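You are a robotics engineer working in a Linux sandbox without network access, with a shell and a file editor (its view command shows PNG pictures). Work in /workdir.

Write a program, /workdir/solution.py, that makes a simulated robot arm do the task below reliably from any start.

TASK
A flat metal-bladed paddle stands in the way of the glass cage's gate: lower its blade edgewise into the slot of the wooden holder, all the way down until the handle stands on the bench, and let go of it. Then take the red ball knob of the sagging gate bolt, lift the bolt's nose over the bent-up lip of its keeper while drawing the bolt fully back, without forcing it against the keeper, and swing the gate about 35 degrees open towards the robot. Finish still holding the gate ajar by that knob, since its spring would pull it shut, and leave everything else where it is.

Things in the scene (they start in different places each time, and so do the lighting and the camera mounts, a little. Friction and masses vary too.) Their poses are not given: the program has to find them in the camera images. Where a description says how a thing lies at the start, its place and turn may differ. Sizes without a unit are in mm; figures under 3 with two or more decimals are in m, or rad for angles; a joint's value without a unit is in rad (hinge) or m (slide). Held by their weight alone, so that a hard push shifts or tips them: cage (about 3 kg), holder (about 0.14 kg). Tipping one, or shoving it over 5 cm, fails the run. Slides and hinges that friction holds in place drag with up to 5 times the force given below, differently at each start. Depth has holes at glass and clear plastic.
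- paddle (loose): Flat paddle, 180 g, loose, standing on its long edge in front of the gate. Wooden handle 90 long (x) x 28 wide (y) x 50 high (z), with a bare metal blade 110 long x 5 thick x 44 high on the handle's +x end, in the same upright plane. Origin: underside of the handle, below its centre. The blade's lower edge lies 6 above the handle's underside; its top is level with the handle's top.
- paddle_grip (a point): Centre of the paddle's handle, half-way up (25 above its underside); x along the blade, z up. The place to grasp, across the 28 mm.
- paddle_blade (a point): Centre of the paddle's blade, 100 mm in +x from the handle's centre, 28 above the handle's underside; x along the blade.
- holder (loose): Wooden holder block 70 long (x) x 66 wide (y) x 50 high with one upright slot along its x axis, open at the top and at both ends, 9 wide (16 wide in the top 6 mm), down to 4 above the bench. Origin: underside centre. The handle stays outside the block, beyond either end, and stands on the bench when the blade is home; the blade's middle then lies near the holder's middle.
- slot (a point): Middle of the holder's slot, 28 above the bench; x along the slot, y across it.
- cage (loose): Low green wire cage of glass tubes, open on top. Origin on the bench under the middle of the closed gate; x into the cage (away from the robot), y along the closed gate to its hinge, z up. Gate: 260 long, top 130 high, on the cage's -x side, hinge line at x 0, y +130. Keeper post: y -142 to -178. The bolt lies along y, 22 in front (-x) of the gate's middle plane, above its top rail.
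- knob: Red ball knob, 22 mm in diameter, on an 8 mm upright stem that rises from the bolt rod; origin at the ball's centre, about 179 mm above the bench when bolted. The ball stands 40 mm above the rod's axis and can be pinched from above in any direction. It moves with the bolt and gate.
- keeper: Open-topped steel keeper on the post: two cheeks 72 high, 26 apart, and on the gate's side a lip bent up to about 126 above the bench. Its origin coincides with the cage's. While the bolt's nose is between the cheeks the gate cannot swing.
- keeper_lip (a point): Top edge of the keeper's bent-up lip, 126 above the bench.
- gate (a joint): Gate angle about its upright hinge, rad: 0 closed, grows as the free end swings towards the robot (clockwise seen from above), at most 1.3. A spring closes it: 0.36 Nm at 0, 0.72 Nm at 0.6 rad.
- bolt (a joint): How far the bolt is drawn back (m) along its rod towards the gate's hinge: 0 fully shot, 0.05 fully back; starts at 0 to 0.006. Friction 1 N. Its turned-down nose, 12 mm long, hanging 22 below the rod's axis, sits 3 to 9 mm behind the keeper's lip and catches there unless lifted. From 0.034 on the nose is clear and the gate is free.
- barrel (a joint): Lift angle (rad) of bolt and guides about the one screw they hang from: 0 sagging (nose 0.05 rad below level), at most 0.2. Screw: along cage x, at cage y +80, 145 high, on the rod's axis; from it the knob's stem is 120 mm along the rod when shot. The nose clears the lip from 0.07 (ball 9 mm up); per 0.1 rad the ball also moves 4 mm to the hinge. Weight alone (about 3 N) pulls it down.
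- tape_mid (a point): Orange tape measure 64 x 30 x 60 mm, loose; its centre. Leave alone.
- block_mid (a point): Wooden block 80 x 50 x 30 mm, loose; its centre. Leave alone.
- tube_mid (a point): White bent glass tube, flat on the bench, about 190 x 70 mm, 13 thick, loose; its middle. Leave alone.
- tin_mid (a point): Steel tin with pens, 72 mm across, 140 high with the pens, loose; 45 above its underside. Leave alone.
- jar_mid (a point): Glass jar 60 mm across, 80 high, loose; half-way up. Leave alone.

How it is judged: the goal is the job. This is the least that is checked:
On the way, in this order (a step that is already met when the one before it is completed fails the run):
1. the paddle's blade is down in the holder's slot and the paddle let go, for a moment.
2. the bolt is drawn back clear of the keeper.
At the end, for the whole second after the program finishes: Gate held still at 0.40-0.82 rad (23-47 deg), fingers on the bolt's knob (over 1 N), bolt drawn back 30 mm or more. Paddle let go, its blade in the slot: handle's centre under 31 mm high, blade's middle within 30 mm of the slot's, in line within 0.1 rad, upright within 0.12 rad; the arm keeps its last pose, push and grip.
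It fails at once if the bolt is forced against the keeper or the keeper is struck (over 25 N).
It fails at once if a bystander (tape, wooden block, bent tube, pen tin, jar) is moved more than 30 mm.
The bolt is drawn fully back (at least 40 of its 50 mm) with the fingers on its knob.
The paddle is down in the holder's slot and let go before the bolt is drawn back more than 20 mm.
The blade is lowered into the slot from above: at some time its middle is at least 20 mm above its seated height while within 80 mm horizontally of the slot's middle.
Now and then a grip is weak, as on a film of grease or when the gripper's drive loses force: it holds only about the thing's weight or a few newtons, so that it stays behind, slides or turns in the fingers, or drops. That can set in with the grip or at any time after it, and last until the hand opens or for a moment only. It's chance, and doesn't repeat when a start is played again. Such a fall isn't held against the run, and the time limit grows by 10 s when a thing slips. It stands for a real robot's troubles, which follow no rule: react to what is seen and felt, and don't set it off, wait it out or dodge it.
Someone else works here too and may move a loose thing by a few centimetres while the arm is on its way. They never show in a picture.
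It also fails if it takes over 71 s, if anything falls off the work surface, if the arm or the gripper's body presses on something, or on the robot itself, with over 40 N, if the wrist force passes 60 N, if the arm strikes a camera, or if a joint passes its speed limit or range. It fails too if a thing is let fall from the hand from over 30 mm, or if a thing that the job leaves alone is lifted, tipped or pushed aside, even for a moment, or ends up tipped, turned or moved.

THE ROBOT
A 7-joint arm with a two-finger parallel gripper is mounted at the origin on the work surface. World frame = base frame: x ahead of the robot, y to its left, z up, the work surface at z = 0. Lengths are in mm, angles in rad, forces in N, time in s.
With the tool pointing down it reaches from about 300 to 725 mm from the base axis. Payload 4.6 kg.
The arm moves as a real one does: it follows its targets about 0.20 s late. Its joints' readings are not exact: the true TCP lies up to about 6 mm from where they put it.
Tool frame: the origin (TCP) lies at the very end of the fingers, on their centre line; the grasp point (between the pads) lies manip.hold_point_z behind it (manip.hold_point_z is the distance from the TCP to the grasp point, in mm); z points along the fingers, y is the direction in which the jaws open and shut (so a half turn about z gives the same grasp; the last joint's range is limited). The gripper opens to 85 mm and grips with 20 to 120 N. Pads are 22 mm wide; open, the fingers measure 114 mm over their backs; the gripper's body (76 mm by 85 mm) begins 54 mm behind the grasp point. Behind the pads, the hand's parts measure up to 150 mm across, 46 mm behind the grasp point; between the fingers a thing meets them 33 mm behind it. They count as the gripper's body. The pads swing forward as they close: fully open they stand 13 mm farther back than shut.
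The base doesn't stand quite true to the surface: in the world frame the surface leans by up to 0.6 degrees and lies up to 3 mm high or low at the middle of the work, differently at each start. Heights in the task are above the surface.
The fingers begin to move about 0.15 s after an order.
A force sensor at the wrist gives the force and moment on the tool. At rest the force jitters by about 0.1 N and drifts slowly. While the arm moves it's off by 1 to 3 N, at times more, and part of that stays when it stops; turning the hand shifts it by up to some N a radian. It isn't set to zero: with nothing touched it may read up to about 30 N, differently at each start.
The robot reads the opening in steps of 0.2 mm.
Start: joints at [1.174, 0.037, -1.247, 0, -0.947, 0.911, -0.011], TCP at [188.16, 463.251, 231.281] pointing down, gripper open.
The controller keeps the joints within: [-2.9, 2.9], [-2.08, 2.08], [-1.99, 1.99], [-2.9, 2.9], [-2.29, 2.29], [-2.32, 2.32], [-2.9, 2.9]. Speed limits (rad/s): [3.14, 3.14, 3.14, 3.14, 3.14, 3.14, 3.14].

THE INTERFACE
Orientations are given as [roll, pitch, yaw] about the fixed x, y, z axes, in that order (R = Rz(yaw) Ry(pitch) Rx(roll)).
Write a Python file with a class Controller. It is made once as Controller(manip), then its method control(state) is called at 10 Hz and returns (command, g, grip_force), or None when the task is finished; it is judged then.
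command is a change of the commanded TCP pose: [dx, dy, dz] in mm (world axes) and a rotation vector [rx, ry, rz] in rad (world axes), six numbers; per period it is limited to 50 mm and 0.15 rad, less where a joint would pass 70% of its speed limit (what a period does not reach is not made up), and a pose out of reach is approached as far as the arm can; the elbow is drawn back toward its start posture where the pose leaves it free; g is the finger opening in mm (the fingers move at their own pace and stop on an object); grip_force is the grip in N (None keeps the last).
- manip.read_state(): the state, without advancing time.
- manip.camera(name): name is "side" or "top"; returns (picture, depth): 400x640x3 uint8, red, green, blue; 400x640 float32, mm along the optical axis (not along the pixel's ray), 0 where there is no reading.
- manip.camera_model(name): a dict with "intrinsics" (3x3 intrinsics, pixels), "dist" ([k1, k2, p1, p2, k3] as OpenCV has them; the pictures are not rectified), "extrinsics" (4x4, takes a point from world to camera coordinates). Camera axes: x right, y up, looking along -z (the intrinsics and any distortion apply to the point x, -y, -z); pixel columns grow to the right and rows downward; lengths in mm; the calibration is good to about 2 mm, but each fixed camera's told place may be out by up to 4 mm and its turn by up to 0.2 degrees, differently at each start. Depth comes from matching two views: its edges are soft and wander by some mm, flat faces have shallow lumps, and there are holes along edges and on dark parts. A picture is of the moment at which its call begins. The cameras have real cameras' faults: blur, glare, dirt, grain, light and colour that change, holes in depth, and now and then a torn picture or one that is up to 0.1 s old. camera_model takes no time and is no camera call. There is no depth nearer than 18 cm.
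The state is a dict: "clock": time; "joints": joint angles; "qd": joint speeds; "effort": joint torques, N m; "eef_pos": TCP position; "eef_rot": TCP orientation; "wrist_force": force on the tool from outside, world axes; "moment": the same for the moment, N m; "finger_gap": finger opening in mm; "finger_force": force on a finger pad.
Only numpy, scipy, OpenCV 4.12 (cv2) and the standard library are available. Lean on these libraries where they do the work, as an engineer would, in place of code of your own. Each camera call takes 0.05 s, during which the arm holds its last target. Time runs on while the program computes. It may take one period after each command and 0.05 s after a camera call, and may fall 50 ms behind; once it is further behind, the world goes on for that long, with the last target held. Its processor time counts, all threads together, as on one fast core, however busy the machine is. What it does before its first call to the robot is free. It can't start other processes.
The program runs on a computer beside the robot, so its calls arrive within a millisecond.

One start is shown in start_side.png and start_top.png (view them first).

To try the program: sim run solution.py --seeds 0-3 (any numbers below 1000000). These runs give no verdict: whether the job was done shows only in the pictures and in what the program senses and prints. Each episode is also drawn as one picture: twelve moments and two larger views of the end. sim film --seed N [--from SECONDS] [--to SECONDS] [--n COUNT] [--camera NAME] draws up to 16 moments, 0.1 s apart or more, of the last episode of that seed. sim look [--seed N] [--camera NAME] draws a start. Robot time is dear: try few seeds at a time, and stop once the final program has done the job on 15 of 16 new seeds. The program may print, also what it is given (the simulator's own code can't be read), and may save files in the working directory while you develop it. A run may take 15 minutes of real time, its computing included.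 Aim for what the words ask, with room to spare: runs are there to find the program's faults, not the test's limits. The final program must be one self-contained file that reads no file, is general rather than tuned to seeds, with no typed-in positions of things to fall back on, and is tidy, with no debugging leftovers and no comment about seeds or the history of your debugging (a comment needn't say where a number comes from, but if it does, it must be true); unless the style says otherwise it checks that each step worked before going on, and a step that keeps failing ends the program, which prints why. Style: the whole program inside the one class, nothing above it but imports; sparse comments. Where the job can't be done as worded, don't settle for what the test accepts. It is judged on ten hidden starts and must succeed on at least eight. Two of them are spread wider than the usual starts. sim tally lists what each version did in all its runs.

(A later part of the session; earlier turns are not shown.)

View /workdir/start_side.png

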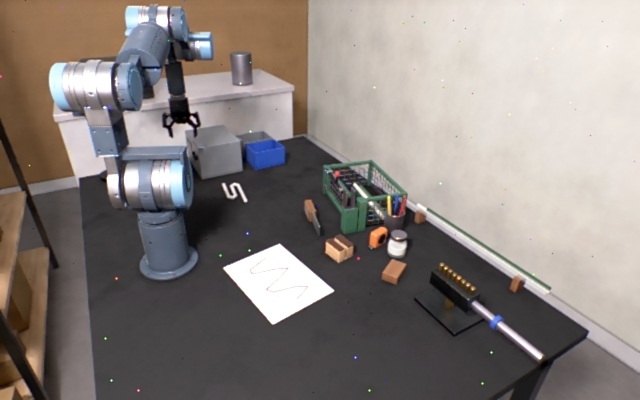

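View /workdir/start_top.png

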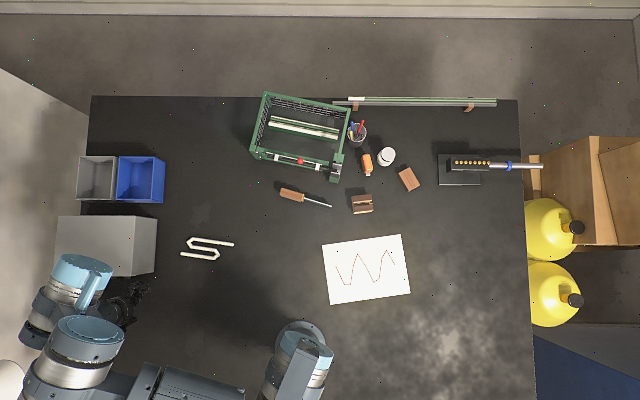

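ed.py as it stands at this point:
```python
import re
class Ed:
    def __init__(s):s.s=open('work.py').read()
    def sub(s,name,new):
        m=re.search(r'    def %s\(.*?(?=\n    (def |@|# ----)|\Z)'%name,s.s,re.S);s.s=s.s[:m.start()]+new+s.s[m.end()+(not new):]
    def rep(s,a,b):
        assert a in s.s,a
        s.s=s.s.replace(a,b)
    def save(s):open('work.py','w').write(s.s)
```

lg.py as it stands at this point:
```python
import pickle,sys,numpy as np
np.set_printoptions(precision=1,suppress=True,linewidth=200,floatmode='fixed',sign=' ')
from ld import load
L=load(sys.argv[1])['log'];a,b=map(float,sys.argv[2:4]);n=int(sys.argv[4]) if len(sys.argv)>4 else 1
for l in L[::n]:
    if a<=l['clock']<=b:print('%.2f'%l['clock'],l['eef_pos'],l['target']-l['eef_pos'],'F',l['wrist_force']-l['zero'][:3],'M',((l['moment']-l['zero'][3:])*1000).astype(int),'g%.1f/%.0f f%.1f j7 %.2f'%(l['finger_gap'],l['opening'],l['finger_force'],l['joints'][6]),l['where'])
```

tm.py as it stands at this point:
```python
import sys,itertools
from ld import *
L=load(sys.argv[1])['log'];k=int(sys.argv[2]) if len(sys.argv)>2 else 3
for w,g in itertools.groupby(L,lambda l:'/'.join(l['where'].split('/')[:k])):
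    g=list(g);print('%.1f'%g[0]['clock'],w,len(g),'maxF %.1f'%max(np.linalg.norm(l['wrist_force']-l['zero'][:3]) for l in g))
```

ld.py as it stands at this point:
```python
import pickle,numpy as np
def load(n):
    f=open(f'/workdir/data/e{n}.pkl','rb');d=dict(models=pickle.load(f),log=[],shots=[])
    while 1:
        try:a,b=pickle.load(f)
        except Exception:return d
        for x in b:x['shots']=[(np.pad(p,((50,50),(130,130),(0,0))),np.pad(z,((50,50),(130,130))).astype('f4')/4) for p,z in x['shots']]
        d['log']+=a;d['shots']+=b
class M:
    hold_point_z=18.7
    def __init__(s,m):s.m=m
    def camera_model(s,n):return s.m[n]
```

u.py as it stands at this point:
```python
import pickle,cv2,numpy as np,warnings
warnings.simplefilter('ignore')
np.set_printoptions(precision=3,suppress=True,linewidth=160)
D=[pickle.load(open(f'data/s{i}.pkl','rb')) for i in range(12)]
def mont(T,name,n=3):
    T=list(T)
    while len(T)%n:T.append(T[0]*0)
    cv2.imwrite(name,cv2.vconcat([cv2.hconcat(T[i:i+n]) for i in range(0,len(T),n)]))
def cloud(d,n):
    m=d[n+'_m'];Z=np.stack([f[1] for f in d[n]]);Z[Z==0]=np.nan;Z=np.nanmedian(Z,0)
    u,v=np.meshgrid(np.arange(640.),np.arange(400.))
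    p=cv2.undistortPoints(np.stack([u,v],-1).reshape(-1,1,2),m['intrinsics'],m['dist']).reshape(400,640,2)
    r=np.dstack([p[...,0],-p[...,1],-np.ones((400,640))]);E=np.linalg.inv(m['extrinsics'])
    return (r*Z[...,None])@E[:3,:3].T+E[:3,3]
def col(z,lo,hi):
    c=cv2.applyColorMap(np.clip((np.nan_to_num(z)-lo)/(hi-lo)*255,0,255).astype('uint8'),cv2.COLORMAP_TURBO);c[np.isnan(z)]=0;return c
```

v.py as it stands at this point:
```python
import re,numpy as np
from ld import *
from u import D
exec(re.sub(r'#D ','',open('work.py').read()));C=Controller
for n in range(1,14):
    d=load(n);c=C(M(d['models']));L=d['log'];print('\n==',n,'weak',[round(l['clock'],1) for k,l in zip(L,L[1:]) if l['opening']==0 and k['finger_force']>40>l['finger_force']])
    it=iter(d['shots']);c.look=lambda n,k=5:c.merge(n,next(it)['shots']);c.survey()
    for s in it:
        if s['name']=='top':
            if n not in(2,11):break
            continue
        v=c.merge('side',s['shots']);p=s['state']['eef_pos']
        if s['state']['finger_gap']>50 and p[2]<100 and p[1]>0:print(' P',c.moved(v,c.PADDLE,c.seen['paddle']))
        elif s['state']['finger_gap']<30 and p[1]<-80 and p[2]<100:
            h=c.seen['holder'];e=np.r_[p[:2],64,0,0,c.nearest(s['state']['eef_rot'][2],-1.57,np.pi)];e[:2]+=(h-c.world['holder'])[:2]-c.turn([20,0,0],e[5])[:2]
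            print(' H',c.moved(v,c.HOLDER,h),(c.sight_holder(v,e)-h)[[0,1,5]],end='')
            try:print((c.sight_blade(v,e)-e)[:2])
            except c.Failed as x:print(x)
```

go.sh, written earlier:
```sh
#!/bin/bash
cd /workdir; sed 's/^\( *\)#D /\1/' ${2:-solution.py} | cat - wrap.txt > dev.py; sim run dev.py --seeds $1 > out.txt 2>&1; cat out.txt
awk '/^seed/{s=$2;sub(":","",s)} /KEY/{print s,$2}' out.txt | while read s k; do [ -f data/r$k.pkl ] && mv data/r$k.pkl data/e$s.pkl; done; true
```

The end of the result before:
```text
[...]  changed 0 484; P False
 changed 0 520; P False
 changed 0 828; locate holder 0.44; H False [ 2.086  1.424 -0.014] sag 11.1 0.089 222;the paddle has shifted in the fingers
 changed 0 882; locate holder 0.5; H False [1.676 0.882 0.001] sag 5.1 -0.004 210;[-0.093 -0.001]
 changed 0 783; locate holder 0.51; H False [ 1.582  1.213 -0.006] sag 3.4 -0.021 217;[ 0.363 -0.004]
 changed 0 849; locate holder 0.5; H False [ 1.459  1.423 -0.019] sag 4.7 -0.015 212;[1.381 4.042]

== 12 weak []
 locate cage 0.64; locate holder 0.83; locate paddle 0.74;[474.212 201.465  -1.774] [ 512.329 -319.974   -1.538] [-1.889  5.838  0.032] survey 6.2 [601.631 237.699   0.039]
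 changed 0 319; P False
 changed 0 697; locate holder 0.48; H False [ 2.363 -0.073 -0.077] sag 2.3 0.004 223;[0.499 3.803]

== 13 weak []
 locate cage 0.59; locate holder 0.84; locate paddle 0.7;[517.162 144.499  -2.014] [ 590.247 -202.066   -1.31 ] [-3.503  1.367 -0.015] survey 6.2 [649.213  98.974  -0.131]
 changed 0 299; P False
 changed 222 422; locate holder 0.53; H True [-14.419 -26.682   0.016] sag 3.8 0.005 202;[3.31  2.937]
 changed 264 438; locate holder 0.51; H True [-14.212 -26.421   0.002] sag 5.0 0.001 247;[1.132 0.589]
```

```bash
cd /workdir; python3 - <<'E'
from ed import Ed
e=Ed()
e.rep("changed.sum() > 0.04 * len(changed)","changed.sum() > 12")
e.rep('''        low = (side["points"][:, 2] < 56) & (self.unplace(side["points"], paddle)[:, 0] > 50 - 2 * paddle[2])
''','''        handle = (abs(self.unplace(side["points"], paddle) - [0, 0, 25]) < [53, 22, 33]).all(1)
        low = (side["points"][:, 2] < 56) & ~handle
''')
e.rep("abs(sag) > 11","abs(sag) > 10")
e.save()
w=open('wrap.txt').read()
w=w.replace("        s.log.append(","""        f = FAULTS.get(s.key)
        if f and r is not None and f[0] != 'flip':
            where, delay, dur, gap = f
            if not hasattr(s, 't0') and where in '/'.join(names): s.t0 = st['clock'] + delay
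            if hasattr(s, 't0') and s.t0 <= st['clock'] < s.t0 + dur:
                if r[1] > 30: s.t0 = -99
                else: r = (r[0], gap, 20)
        s.log.append(""")
w=w.replace("    def look(s,","""    def choose_end(s, yaw):
        y = super().choose_end(yaw)
        if FAULTS.get(s.key, [0])[0] == 'flip' and np.sin(y) < 0: y = s.nearest(y + np.pi, yaw)
        return y
    def look(s,""")
open('wrap.txt','w').write(w)
E
sed -i 's/cat - wrap.txt/cat - wrap.txt faults.txt/' go.sh
cat > faults.txt <<'E'
FAULTS={950056:('flip',),643560:('carry_paddle',1.6,30,28.5),679914:('draw_bolt',2.0,30,22.5),794261:('insert_blade',0.3,30,28.6)}
E
./go.sh 4,5,10,12
```

```text
seed 4: ran (29.09 s, 1.74 s of it while the program computed)
  peaks (forces smoothed over 0.04 s; joint_speed as a share of its limit): {'wrist_N': 37.31, 'joint_speed': 0.27}
  printed:
    KEY 643560
     locate cage 0.57; locate holder 0.77; locate paddle 0.8;[473.672 194.977  -1.447] [ 495.29  -238.17     1.559] [ 0.213 -2.383  0.019] survey 7.6 [581.128 250.657   0.319]
     stowed [334.435  11.29    0.133]
     room 50; room 50; knob [ 1.557 -2.656  0.   ]; changed 0 519; room 50; room 50; carry 64 [472.8 194.5  -1.4 496.4   0.9  -1.6]
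    Gripping again at 10.7 s: the grip has gone weak
    Trying again at 18.0 s: the paddle is not between the fingers
     locate cage 0.57; locate holder 0.75; locate upright paddle 0.34;Trying again at 22.6 s: cannot find the upright paddle
     locate cage 0.57; locate holder 0.75; locate upright paddle 0.33;Trying again at 24.1 s: cannot find the upright paddle
     locate cage 0.55; locate holder 0.74; locate upright paddle 0.32;Trying again at 25.6 s: cannot find the upright paddle
     locate cage 0.54; locate holder 0.76; locate upright paddle 0.31;Stopped: cannot find the upright paddle
seed 5: ran (57.39 s, 0.89 s of it while the program computed)
  peaks (forces smoothed over 0.04 s; joint_speed as a share of its limit): {'wrist_N': 23.27, 'joint_speed': 0.44}
  printed:
    KEY 679914
     locate cage 0.61; locate holder 0.77; locate paddle 0.75;[417.581 195.986  -1.491] [ 359.158 -252.406    1.357] [-1.866 -1.496  0.006] survey 3.4 [541.835 259.981   0.349]
     stowed [354.86    8.794   0.29 ]
     room 50; room 50; knob [1.374 3.313 0.   ]; changed 0 631; room 50; room 50; carry 64 [416.  195.5  -1.5 408.8 -18.3  -1.8]
     sag 6.0 0.042 30; locate holder 0.64; changed 0 755; sag 5.9 -0.001 68; miss [-5.251  4.379] [8.755 1.592]
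     landed True 1.4 [-4.262 -2.87  14.511] 19.45
     locate holder 0.44; handle 114 proud 0; stowed [0.06  4.42  0.008]
     knob [-0.275  0.996  0.   ]; touch [-5.14  -0.058  0.012  2.024  1.228]
     raised [-0.868 -1.543 -5.186]
    Trying again at 33.6 s: the grip has gone weak
     locate cage 0.61; survey 8.4 [541.835 259.981   0.349]
     knob [-2.258 -1.57   0.   ]; touch [-4.545 -0.017 -0.    -0.115 -0.403]
     raised [ 0.001 -1.646 -4.87 ]
     drawn 50.823815285485885 [  0.52  -13.395   0.501]
     ajar [ 5.384 -4.319  1.924] 18.745 49.7571462392807
seed 10: stopped at 81.00 s: out of time (81.0 s, 1.65 s of it while the program computed)
  peaks (forces smoothed over 0.04 s; joint_speed as a share of its limit): {'wrist_N': 44.69, 'joint_speed': 0.42}
  printed:
    KEY 950056
     locate cage 0.62; locate holder 0.79; locate paddle 0.74;[521.223  92.249  -1.463] [ 451.38  -231.445    1.443] [-0.812  6.905 -0.028] survey 8.0 [648.528 115.348  -0.091]
     stowed [231.283 -48.138   0.25 ]
     room 50; room 50; knob [0.822 1.581 0.   ]; changed 0 579; room 50; room 50; carry 64 [ 519.3   93.1   -1.5  353.  -315.9    1.4]
     sag 0.0 0.0 0;Gripping again at 13.4 s: the paddle has shifted in the fingers
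     room 50; room 50; carry 64 [ 353.  -315.4    1.4  353.  -315.9    1.4]
     sag 0.0 0.0 0;Gripping again at 21.5 s: the paddle has shifted in the fingers
     room 50; room 50; carry 64 [ 353.1 -315.1    1.4  353.  -315.9    1.4]
     sag 0.0 0.0 0;Trying again at 29.4 s: the paddle has shifted in the fingers
     locate cage 0.6; locate holder 0.77; locate upright paddle 0.63;[ 355.326 -324.77     1.398] [ 451.457 -231.469    1.444] [-1.395  6.461 -0.021] survey 5.4 [647.897 117.712  -0.101]
     stowed [-3.848 80.514 -0.029]
     room 50; room 50; knob [ 6.362 -7.204  0.   ];Trying again at 43.9 s: the cage has been moved
     locate cage 0.6; locate holder 0.78; locate upright paddle 0.66;[ 356.129 -318.571    1.404] [ 451.604 -231.478    1.442] [-1.544  6.67  -0.022] survey 7.9 [648.528 115.348  -0.091]
     stowed [-0.35  80.979 -0.022]
     room 50; room 50; knob [ 3.804 -4.251  0.   ]; changed 0 806; room 50; room 50; carry 64 [ 354.5 -316.7    1.4  353.1 -316.2    1.4]
     sag 0.0 0.0 0;Gripping again at 59.1 s: the paddle has shifted in the fingers
     room 50; room 50; carry 64 [ 353.3 -316.3    1.4  353.1 -316.2    1.4]
     sag 0.0 0.0 0;Gripping again at 67.1 s: the paddle has shifted in the fingers
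     room 50; room 50; carry 64 [ 353.2 -316.1    1.4  353.1 -316.2    1.4]
     sag 0.0 0.0 0;Trying again at 75.0 s: the paddle has shifted in the fingers
seed 12: ran (55.48 s, 1.18 s of it while the program computed)
  peaks (forces smoothed over 0.04 s; joint_speed as a share of its limit): {'wrist_N': 17.6, 'joint_speed': 0.35}
  printed:
    KEY 794261
     locate cage 0.64; locate holder 0.83; locate paddle 0.74;[474.257 201.563  -1.774] [ 512.44  -320.009    1.605] [-1.804  6.192  0.034] survey 6.3 [601.631 237.699   0.039]
     stowed [424.141  40.694  -0.249]
     room 50; room 30; knob [-0.055 -0.277  0.   ]; changed 0 311; room 50; room 30; carry 64 [ 470.8  202.2   -1.8  451.4 -100.1   -1.5]
     sag 0.0 0.0 142; locate holder 0.49; changed 0 679; sag 2.3 0.017 212; miss [-3.174 -2.533] [-1.602 -0.384]
     BLOCKED 36.00529874282837 [-2.068 -4.04  17.417]
     wall None [ 0.003 -0.004  0.003]
     BLOCKED 36.069331639986714 [-3.076 -3.765 18.286]
     wall None [0.006 0.    0.01 ]
     BLOCKED 35.880465577814135 [-4.029  0.348 13.72 ]
    Trying again at 22.9 s: the blade does not enter the slot
     locate cage 0.63; locate holder 0.56; locate upright paddle 0.58;[ 506.972 -224.769   -1.504] [ 511.288 -320.039    1.629] [-2.063  5.057  0.026] survey 6.2 [601.631 237.699   0.039]
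     stowed [-5.567 -0.979  0.002]
     knob [-0.093 -0.02   0.   ]; touch [-4.149  0.221 -0.026 -4.861 -0.322]
     raised [ 1.402 -1.438 -4.704]
     drawn 52.26488029448414 [  1.324 -10.559  -0.744]
     ajar [ 5.59  -1.422 -1.462] 18.908 49.54792857170105
seed 4 drawn, picture: /workdir/pics/film_32_4.png
seed 5 drawn, picture: /workdir/pics/film_32_5.png
seed 10 drawn, picture: /workdir/pics/film_32_10.png
seed 12 drawn, picture: /workdir/pics/film_32_12.png
4 run
```

```bash
cd /workdir; python3 lg.py 4 10.3 18 2| cut -c1-150; echo; python3 lg.py 12 14 25 2| cut -c1-150; python3 tm.py 10 4| awk '$NF>22'
cat > v.py <<'E'
import cv2,numpy as np
from ld import *
from work import Controller as C
from u import col,mont
T=[]
for n,ks in ((4,(3,4)),(10,(3,6,7,8)),(5,(3,)),(12,(3,6))):
  d=load(n);c=C(M(d['models']))
  for i,s in enumerate(d['shots']):
    v=c.merge(s['name'],s['shots'])
    if i in ks:
      u,w=c.project(v,[450,100 if n==4 else -150,60])[0].astype(int);r=90;sl=np.s_[w-r:w+r,u-r:u+r]
      im=v['pictures'].mean(0)[sl][...,::-1];im=cv2.resize((im*255/np.percentile(im,99.5)).clip(0,255).astype('uint8'),(315,315),interpolation=cv2.INTER_CUBIC)
      T+=[im,cv2.resize(col(v['height'][sl],0,160),(315,315),interpolation=0)]
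mont(T,'a.png',6)
E
python3 v.py
```

View /workdir/a.png

```text
10.38 [ 480.6  131.8   80.3] [  6.6 -66.1  -0.5] F [-0.4  0.7 -3.2] M [ 30  25   3] g27.1/0 f68.9 j7 1.73 stow_paddle/carry_paddle/shift_paddle/move
10.57 [ 485.7   86.4   80.3] [  6.7 -69.2  -0.6] F [-0.2 -0.4 -2.5] M [ 9 15 -9] g27.1/0 f68.8 j7 1.67 stow_paddle/carry_paddle/shift_paddle/move
10.78 [ 490.7   40.5   80.4] [ 0.1 -5.2 -5.0] F [ 0.4 -2.8 -1.0] M [-130   -6   15] g28.5/0 f0.0 j7 1.61 stow_paddle/regrip_paddle/set_down/probe
10.97 [ 490.8   34.2   78.6] [  0.0   1.1 -13.0] F [ 0.2  0.3  0.3] M [ 1 15 -1] g28.5/0 f0.0 j7 1.61 stow_paddle/regrip_paddle/set_down/probe
11.18 [ 490.8   35.2   70.1] [ -0.0   0.1 -14.3] F [ 0.1 -0.1  0.2] M [ 8  3  6] g28.5/0 f0.0 j7 1.61 stow_paddle/regrip_paddle/set_down/probe
11.38 [ 490.8   35.4   60.4] [-0.0 -0.1 -6.8] F [-0.7  0.4 -0.2] M [  2  23  13] g28.5/0 f0.0 j7 1.61 stow_paddle/regrip_paddle/set_down/probe
11.57 [ 490.8   35.5   55.3] [-0.0 -0.1 -3.9] F [-0.2 -0.1 -0.4] M [-8  0  9] g28.5/0 f0.0 j7 1.61 stow_paddle/regrip_paddle/set_down/probe
11.78 [ 490.9   35.5   52.7] [-0.1 -0.2 -3.5] F [ 0.1  0.0 -0.3] M [ 6 10 -1] g28.5/0 f0.0 j7 1.61 stow_paddle/regrip_paddle/set_down/probe
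11.97 [ 490.9   35.5   50.4] [-0.1 -0.2 -3.4] F [ 0.6  0.0 -0.0] M [ 0  0  9] g28.5/0 f0.0 j7 1.61 stow_paddle/regrip_paddle/set_down/probe
12.18 [ 490.9   35.5   48.2] [-0.1 -0.2 -3.4] F [-0.1  0.2  0.3] M [  5  15   0] g28.5/0 f0.0 j7 1.61 stow_paddle/regrip_paddle/set_down/probe
12.38 [ 490.9   35.5   46.0] [-0.1 -0.2 -3.4] F [ 0.1 -0.2  0.4] M [  4   5  11] g28.5/0 f0.0 j7 1.61 stow_paddle/regrip_paddle/set_down/probe
12.57 [ 490.9   35.5   43.8] [-0.1 -0.2 -3.4] F [ 0.2  0.2  0.1] M [-1  9 10] g28.5/0 f0.0 j7 1.61 stow_paddle/regrip_paddle/set_down/probe
12.78 [ 490.9   35.5   41.6] [-0.1 -0.2 -3.3] F [ 0.0  0.1  0.0] M [ 2  5  3] g28.5/0 f0.0 j7 1.61 stow_paddle/regrip_paddle/set_down/probe
12.97 [ 490.9   35.5   39.4] [-0.1 -0.2 -3.4] F [ 0.0 -0.1  0.3] M [  2  13  10] g28.5/0 f0.0 j7 1.61 stow_paddle/regrip_paddle/set_down/probe
13.18 [ 490.9   35.5   37.2] [-0.1 -0.2 -3.4] F [ 0.1  0.0 -0.3] M [-5 15  6] g28.5/0 f0.0 j7 1.61 stow_paddle/regrip_paddle/set_down/probe
13.38 [ 490.9   35.5   35.0] [-0.1 -0.2 -3.4] F [-0.3  0.3  0.2] M [  2  21   9] g28.5/0 f0.0 j7 1.61 stow_paddle/regrip_paddle/set_down/probe
13.57 [ 490.9   35.5   32.8] [-0.1 -0.2 -3.3] F [-0.1  0.1 -0.2] M [  0   8  16] g28.5/0 f0.0 j7 1.61 stow_paddle/regrip_paddle/set_down/probe
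13.78 [ 490.9   35.5   30.7] [-0.1 -0.2 -3.4] F [-0.2  0.1 -0.1] M [  4  11   7] g28.5/0 f0.0 j7 1.61 stow_paddle/regrip_paddle/set_down/probe
13.97 [ 490.9   35.5   28.5] [-0.1 -0.2 -3.3] F [-0.0  0.5  0.3] M [ 1 17 -1] g28.5/0 f0.0 j7 1.61 stow_paddle/regrip_paddle/set_down/probe
14.18 [ 491.1   35.5   26.5] [-0.3 -0.2 -3.5] F [ 1.4  0.1  0.4] M [  -7 -186   13] g28.5/0 f0.5 j7 1.61 stow_paddle/regrip_paddle/set_down/probe
14.38 [ 491.3   35.5   24.2] [-0.5 -0.2 -3.5] F [ 1.8  0.5  2.0] M [  69 -316   18] g28.5/0 f1.0 j7 1.61 stow_paddle/regrip_paddle/set_down/probe
14.57 [ 491.3   35.5   22.1] [-0.5 -0.2  0.0] F [ 2.8  0.9  3.1] M [ 127 -467   15] g28.5/0 f1.4 j7 1.61 stow_paddle/regrip_paddle/set_down/probe
14.78 [ 491.3   35.5   21.1] [-0.5 -0.2  1.0] F [ 3.4  0.8  3.5] M [ 161 -584   17] g28.5/46 f1.8 j7 1.61 stow_paddle/regrip_paddle/release/wait
14.97 [ 490.5   35.5   21.2] [ 0.3 -0.2  0.8] F [ 0.5 -0.4 -0.3] M [-48 -97  17] g45.8/46 f0.3 j7 1.61 stow_paddle/regrip_paddle/release/wait
15.18 [ 490.4   35.5   21.6] [ 0.4 -0.2  0.4] F [ 0.7 -0.1 -0.7] M [  -6 -121   10] g46.0/46 f0.3 j7 1.61 stow_paddle/regrip_paddle/tare/feel
15.38 [ 490.7   35.5   22.1] [ 0.1 -0.2 -3.1] F [-0.1  0.1 -0.0] M [-5 21  3] g46.0/46 f0.0 j7 1.61 stow_paddle/regrip_paddle/grasp_paddle/move
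15.57 [ 490.6   35.5   21.6] [ 0.2 -0.2 -5.9] F [-0.2  0.3  0.2] M [ 4 29 -5] g46.0/46 f0.0 j7 1.61 stow_paddle/regrip_paddle/grasp_paddle/settle
15.78 [ 491.8   35.5   18.6] [-1.0 -0.2 -2.8] F [-0.9 -2.6 24.0] M [-518  938   86] g46.0/46 f12.0 j7 1.61 stow_paddle/regrip_paddle/grasp_paddle/sett
15.97 [ 492.6   35.6   18.5] [-1.8 -0.3 -2.7] F [-0.8 -3.8 28.6] M [-774 1016  128] g46.0/46 f14.3 j7 1.61 stow_paddle/regrip_paddle/grasp_paddle/sett
16.18 [ 492.7   35.6   18.5] [-1.9 -0.3 -2.7] F [-0.8 -4.0 29.0] M [-794 1004  138] g46.0/46 f14.4 j7 1.61 stow_paddle/regrip_paddle/grasp_paddle/sett
16.38 [ 492.8   35.6   18.5] [-2.0 -0.3 -2.7] F [-0.8 -4.0 29.1] M [-811 1017  138] g46.0/46 f14.6 j7 1.61 stow_paddle/regrip_paddle/grasp_paddle/sett
16.57 [ 492.8   35.6   18.5] [-2.0 -0.3 -2.7] F [-0.6 -4.3 29.3] M [-828  996  137] g46.0/46 f14.6 j7 1.61 stow_paddle/regrip_paddle/grasp_paddle/sett
16.77 [ 492.8   35.6   18.5] [-2.0 -0.4 -1.7] F [-0.6 -4.0 29.4] M [-829 1017  135] g46.0/40 f14.7 j7 1.61 stow_paddle/regrip_paddle/grasp_paddle/pinc
16.98 [ 493.1   35.6   18.7] [-2.2 -0.8  0.0] F [ 3.9 -5.3 37.1] M [-1018   394   155] g40.9/34 f18.5 j7 1.61 stow_paddle/regrip_paddle/grasp_paddle/p
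17.18 [ 493.4   35.6   19.4] [-2.3 -0.9  1.4] F [ 2.3 -1.2 18.6] M [-288    2   39] g34.2/28 f9.3 j7 1.61 stow_paddle/regrip_paddle/grasp_paddle/pinch
17.38 [ 491.9   35.5   20.0] [-0.8 -0.8  1.7] F [ 0.1  1.4  5.9] M [175 129 -16] g28.2/22 f2.8 j7 1.61 stow_paddle/regrip_paddle/grasp_paddle/pinch
17.57 [ 491.0   35.2   20.8] [ 0.0 -0.6  0.9] F [ 0.3  0.6  0.0] M [  8  10   7] g22.2/0 f0.0 j7 1.61 stow_paddle/regrip_paddle/grasp_paddle/pinch
17.77 [ 491.2   34.9   21.6] [-0.1 -0.3  0.1] F [ 0.4  0.4 -0.1] M [ 4  3 -6] g1.3/0 f0.0 j7 1.61 stow_paddle/regrip_paddle/grasp_paddle/pinch
17.98 [ 491.2   34.8   21.8] [-0.1 -0.2 -0.1] F [ 0.0  0.5 -0.2] M [  0  11   4] g0.0/50 f0.0 j7 1.61 recover/release/wait

14.09 [ 509.4 -239.7   62.8] [ 0.1 -0.2 -3.1] F [ 0.2 -0.0  1.7] M [ 0 15 -3] g28.5/0 f0.0 j7 -2.07 stow_paddle/insert_blade/lower_blade/probe
14.29 [ 509.5 -239.8   60.7] [-0.0 -0.2 -3.1] F [ 0.3 -0.4  1.8] M [ 4  1  5] g28.5/0 f0.0 j7 -2.07 stow_paddle/insert_blade/lower_blade/probe
14.49 [ 509.6 -239.8   58.7] [-0.1 -0.2 -3.1] F [-0.1 -0.3  1.7] M [-5  9  7] g28.5/0 f0.0 j7 -2.07 stow_paddle/insert_blade/lower_blade/probe
14.69 [ 509.6 -239.8   56.7] [-0.1 -0.1 -3.1] F [ 0.1 -0.0  1.5] M [-8  7  0] g28.5/0 f0.0 j7 -2.07 stow_paddle/insert_blade/lower_blade/probe
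14.89 [ 509.6 -239.8   54.8] [-0.1 -0.2 -3.1] F [-0.3 -0.0  1.9] M [ 5  6  4] g28.5/0 f0.0 j7 -2.07 stow_paddle/insert_blade/lower_blade/probe
15.09 [ 509.6 -239.8   52.7] [-0.1 -0.1 -3.1] F [-0.0 -0.3  1.7] M [ 7  4  2] g28.5/0 f0.0 j7 -2.07 stow_paddle/insert_blade/lower_blade/probe
15.29 [ 509.6 -239.8   50.8] [-0.1 -0.2 -3.1] F [ 0.1 -0.4  1.4] M [ 4  1 -1] g28.5/0 f0.0 j7 -2.07 stow_paddle/insert_blade/lower_blade/probe
15.49 [ 509.6 -239.8   48.7] [-0.1 -0.2 -3.1] F [ 0.1 -0.0  1.6] M [ -4   5 -10] g28.5/0 f0.0 j7 -2.07 stow_paddle/insert_blade/lower_blade/probe
15.69 [ 509.7 -239.9   47.7] [-0.2 -0.1  2.6] F [-4.1  1.9 17.4] M [ 343 1046  -43] g28.7/0 f7.9 j7 -2.07 stow_paddle/insert_blade/move
15.89 [ 509.7 -239.9   47.9] [-0.2 -0.1  2.3] F [-1.1  0.9  3.1] M [189 227 -14] g28.7/0 f0.8 j7 -2.07 stow_paddle/insert_blade/wait
16.09 [ 509.6 -239.8   49.4] [-0.1 -0.2  0.9] F [ 0.1  0.1  1.6] M [ 0  0  6] g28.5/0 f0.0 j7 -2.07 stow_paddle/insert_blade/wait
16.29 [ 509.6 -239.8   50.2] [ 1.0 -0.1  0.1] F [-0.1 -0.2  1.5] M [ 4  2  2] g28.5/0 f0.0 j7 -2.07 stow_paddle/insert_blade/find_wall
16.49 [ 510.2 -240.1   50.9] [ 1.7  0.3 -0.7] F [ 0.1 -0.0  1.6] M [-4  4 -3] g28.5/0 f0.0 j7 -2.07 stow_paddle/insert_blade/find_wall
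16.69 [ 511.0 -239.9   50.6] [ 2.1  0.1 -0.4] F [ 0.3 -0.5  1.7] M [  0   4  10] g28.5/0 f0.0 j7 -2.07 stow_paddle/insert_blade/find_wall
16.89 [ 512.5 -239.7   50.6] [ 1.8 -0.0 -0.3] F [ 0.0 -0.2  1.7] M [-6 -6  5] g28.5/0 f0.0 j7 -2.07 stow_paddle/insert_blade/find_wall
17.09 [ 513.8 -239.5   50.5] [ 1.7 -0.1 -0.3] F [ 0.1 -0.2  1.4] M [-14   0  -1] g28.5/0 f0.0 j7 -2.06 stow_paddle/insert_blade/find_wall
17.29 [ 515.1 -239.5   50.5] [ 1.6 -0.1 -0.3] F [-0.0 -0.3  1.1] M [  8   2  10] g28.5/0 f0.0 j7 -2.06 stow_paddle/insert_blade/find_wall
17.49 [ 516.3 -239.4   50.5] [ 1.6 -0.1 -0.3] F [-0.4 -0.6  1.6] M [  4 -12   4] g28.5/0 f0.0 j7 -2.06 stow_paddle/insert_blade/find_wall
17.69 [ 517.5 -239.4   50.5] [ 1.6 -0.1 -0.3] F [-0.1 -0.4  1.8] M [ 4 -4 11] g28.5/0 f0.0 j7 -2.06 stow_paddle/insert_blade/find_wall
17.89 [ 518.7 -239.3   50.6] [ 1.6 -0.1 -0.3] F [-0.1 -0.5  1.7] M [ 4  2  3] g28.5/0 f0.0 j7 -2.06 stow_paddle/insert_blade/find_wall
18.09 [ 519.9 -239.3   50.6] [ 1.6 -0.1 -0.3] F [-0.1 -0.3  1.4] M [  1 -14   2] g28.5/0 f0.0 j7 -2.06 stow_paddle/insert_blade/find_wall
18.29 [ 521.1 -239.2   50.5] [-3.6 -0.4 -0.3] F [ 0.0 -0.0  1.3] M [-3 -3  3] g28.5/0 f0.0 j7 -2.06 stow_paddle/insert_blade/move
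18.49 [ 520.7 -239.1   50.8] [-3.3 -0.5 -0.6] F [-0.1 -0.1  1.7] M [-3 -8 -5] g28.5/0 f0.0 j7 -2.06 stow_paddle/insert_blade/wait
18.69 [ 518.4 -239.1   50.7] [-0.9 -0.5 -1.4] F [ 0.1 -0.3  1.8] M [ 0 16 -4] g28.5/0 f0.0 j7 -2.06 stow_paddle/insert_blade/lower_blade/probe
18.89 [ 517.8 -239.3   50.2] [-0.3 -0.3 -2.8] F [ 0.2 -0.3  1.5] M [-3  5  1] g28.5/0 f0.0 j7 -2.06 stow_paddle/insert_blade/lower_blade/probe
19.09 [ 517.5 -239.3   48.9] [-0.0 -0.3 -3.4] F [ 0.1 -0.2  1.7] M [ 0 11 -2] g28.5/0 f0.0 j7 -2.06 stow_paddle/insert_blade/lower_blade/probe
19.29 [ 517.4 -239.3   47.8] [ 0.0 -0.3  2.5] F [-3.9  2.9 18.3] M [ 529 1086  -56] g28.7/0 f8.4 j7 -2.06 stow_paddle/insert_blade/move
19.49 [ 517.5 -239.3   48.0] [-0.0 -0.2  2.3] F [ 0.1 -0.3  1.6] M [-17  16   2] g28.5/0 f0.0 j7 -2.06 stow_paddle/insert_blade/wait
19.69 [ 517.5 -239.3   49.5] [ 0.0 -0.3  0.8] F [ 0.3 -0.3  1.5] M [-7  8 14] g28.5/0 f0.0 j7 -2.06 stow_paddle/insert_blade/wait
19.89 [ 517.6 -239.3   50.3] [-1.3 -0.3  0.0] F [ 0.4 -0.2  1.3] M [ 1  6 -3] g28.5/0 f0.0 j7 -2.06 stow_paddle/insert_blade/find_wall
20.09 [ 517.2 -239.6   51.2] [-2.1 -0.1 -0.9] F [ 0.0 -0.2  1.5] M [-7 -5  3] g28.5/0 f0.0 j7 -2.06 stow_paddle/insert_blade/find_wall
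20.29 [ 515.8 -239.5   50.9] [-1.9 -0.2 -0.5] F [ 0.3 -0.1  1.5] M [-10   9  -5] g28.5/0 f0.0 j7 -2.06 stow_paddle/insert_blade/find_wall
20.49 [ 514.6 -239.5   50.7] [-1.9 -0.3 -0.4] F [ 0.4 -0.3  1.5] M [-7  6  2] g28.5/0 f0.0 j7 -2.06 stow_paddle/insert_blade/find_wall
20.69 [ 513.3 -239.6   50.6] [-1.8 -0.3 -0.3] F [ 0.2 -0.1  1.5] M [-10  -5  -5] g28.5/0 f0.0 j7 -2.06 stow_paddle/insert_blade/find_wall
20.89 [ 512.1 -239.6   50.6] [-1.8 -0.3 -0.3] F [ 0.2 -0.3  1.3] M [-8 -1  7] g28.5/0 f0.0 j7 -2.07 stow_paddle/insert_blade/find_wall
21.09 [ 510.9 -239.7   50.6] [-1.8 -0.3 -0.3] F [ 0.2  0.1  1.7] M [ 0 -9  0] g28.5/0 f0.0 j7 -2.07 stow_paddle/insert_blade/find_wall
21.29 [ 509.7 -239.8   50.6] [-1.8 -0.3 -0.3] F [ 0.0 -0.2  1.5] M [  0   7  10] g28.5/0 f0.0 j7 -2.07 stow_paddle/insert_blade/find_wall
21.49 [ 508.5 -239.8   50.6] [-1.8 -0.3 -0.3] F [ 0.5  0.0  1.4] M [  8   6  12] g28.5/0 f0.0 j7 -2.07 stow_paddle/insert_blade/find_wall
21.69 [ 507.3 -239.9   50.6] [-1.8 -0.3 -0.3] F [ 0.0 -0.5  1.7] M [ 7  8  9] g28.5/0 f0.0 j7 -2.07 stow_paddle/insert_blade/find_wall
21.89 [ 506.1 -239.9   50.6] [-4.6 -0.4 -0.3] F [ 0.1 -0.2  1.4] M [ 0 -6 10] g28.5/0 f0.0 j7 -2.07 stow_paddle/insert_blade/move
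22.09 [ 503.7 -240.0   50.6] [-2.2 -0.3 -0.3] F [ 0.3 -0.0  1.4] M [-6  3 -3] g28.5/0 f0.0 j7 -2.07 stow_paddle/insert_blade/wait
22.29 [ 502.0 -240.1   50.6] [-0.4 -0.2 -1.3] F [ 0.2 -0.3  1.5] M [ 3  3 -2] g28.5/0 f0.0 j7 -2.07 stow_paddle/insert_blade/lower_blade/probe
22.49 [ 501.6 -240.1   50.2] [-0.1 -0.2 -2.8] F [ 0.1 -0.0  1.5] M [-5 -3  9] g28.5/0 f0.0 j7 -2.07 stow_paddle/insert_blade/lower_blade/probe
22.69 [ 501.3 -240.0   48.8] [ 0.2 -0.4 -3.4] F [ 0.1 -0.3  1.5] M [ 6 -2 -7] g28.5/0 f0.0 j7 -2.07 stow_paddle/insert_blade/lower_blade/probe
22.89 [ 502.0 -240.3   47.6] [-0.5 -0.1  3.3] F [  0.2   4.0  13.7] M [ 869 -187   76] g28.5/0 f6.0 j7 -2.08 recover/set_down/shift_paddle/move
23.09 [ 501.8 -240.2   48.4] [-0.3 -0.1 15.2] F [-0.1 -0.2  1.5] M [  2 -10   3] g28.5/0 f0.0 j7 -2.08 recover/set_down/shift_paddle/move
23.29 [ 501.5 -240.1   58.2] [-0.0 -0.2 17.9] F [ 0.4 -0.2  2.0] M [  8   8  13] g28.5/0 f0.0 j7 -2.08 recover/set_down/shift_paddle/move
23.49 [ 501.7 -240.2   70.8] [-0.2 -0.1 14.7] F [-0.1 -0.5  1.2] M [ 9  3  0] g28.5/0 f0.0 j7 -2.08 recover/set_down/shift_paddle/move
23.69 [ 501.6 -240.1   81.9] [-16.2   5.5   3.6] F [ 0.9 -0.8  1.6] M [ -6 -14   0] g28.5/0 f0.0 j7 -2.08 recover/set_down/shift_paddle/move
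23.89 [ 492.4 -236.9   85.8] [-28.5   9.9  -0.5] F [ 0.3 -0.0  2.1] M [-11  -9   1] g28.5/0 f0.0 j7 -2.08 recover/set_down/shift_paddle/move
24.09 [ 472.8 -229.9   86.0] [-30.6  10.6  -0.9] F [-0.2  0.1  1.5] M [ 2  0  2] g28.5/0 f0.0 j7 -2.08 recover/set_down/shift_paddle/move
24.29 [ 451.6 -222.4   86.0] [-25.5   8.9  -1.0] F [ 0.4 -0.8  1.5] M [ 3 -7  5] g28.5/0 f0.0 j7 -2.09 recover/set_down/shift_paddle/move
24.49 [ 433.0 -215.7   85.6] [ -6.9   2.2 -10.3] F [ 0.1 -0.0  1.8] M [ 13  39 -10] g28.5/0 f0.0 j7 -2.09 recover/set_down/probe
24.69 [ 427.1 -213.6   79.2] [ -0.9   0.1 -13.6] F [ 0.6 -1.0  2.3] M [ 6 10 -3] g28.5/0 f0.0 j7 -2.09 recover/set_down/probe
24.89 [ 426.4 -213.4   70.2] [ -0.2  -0.1 -14.4] F [ 0.0  0.4  1.7] M [  2   9  10] g28.5/0 f0.0 j7 -2.09 recover/set_down/probe
18.0 stow_paddle/regrip_paddle/release/wait 5 maxF 25.8
25.9 stow_paddle/regrip_paddle/release/wait 5 maxF 22.4
29.4 recover/set_down/probe 45 maxF 28.6
34.1 recover/release/wait 5 maxF 43.0
59.4 stow_paddle/regrip_paddle/set_down/probe 45 maxF 30.5
63.9 stow_paddle/regrip_paddle/release/wait 5 maxF 45.6
67.3 stow_paddle/regrip_paddle/set_down/probe 45 maxF 30.1
71.8 stow_paddle/regrip_paddle/release/wait 5 maxF 44.7
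75.0 recover/set_down/probe 45 maxF 30.2
79.7 recover/release/wait 5 maxF 45.1
```

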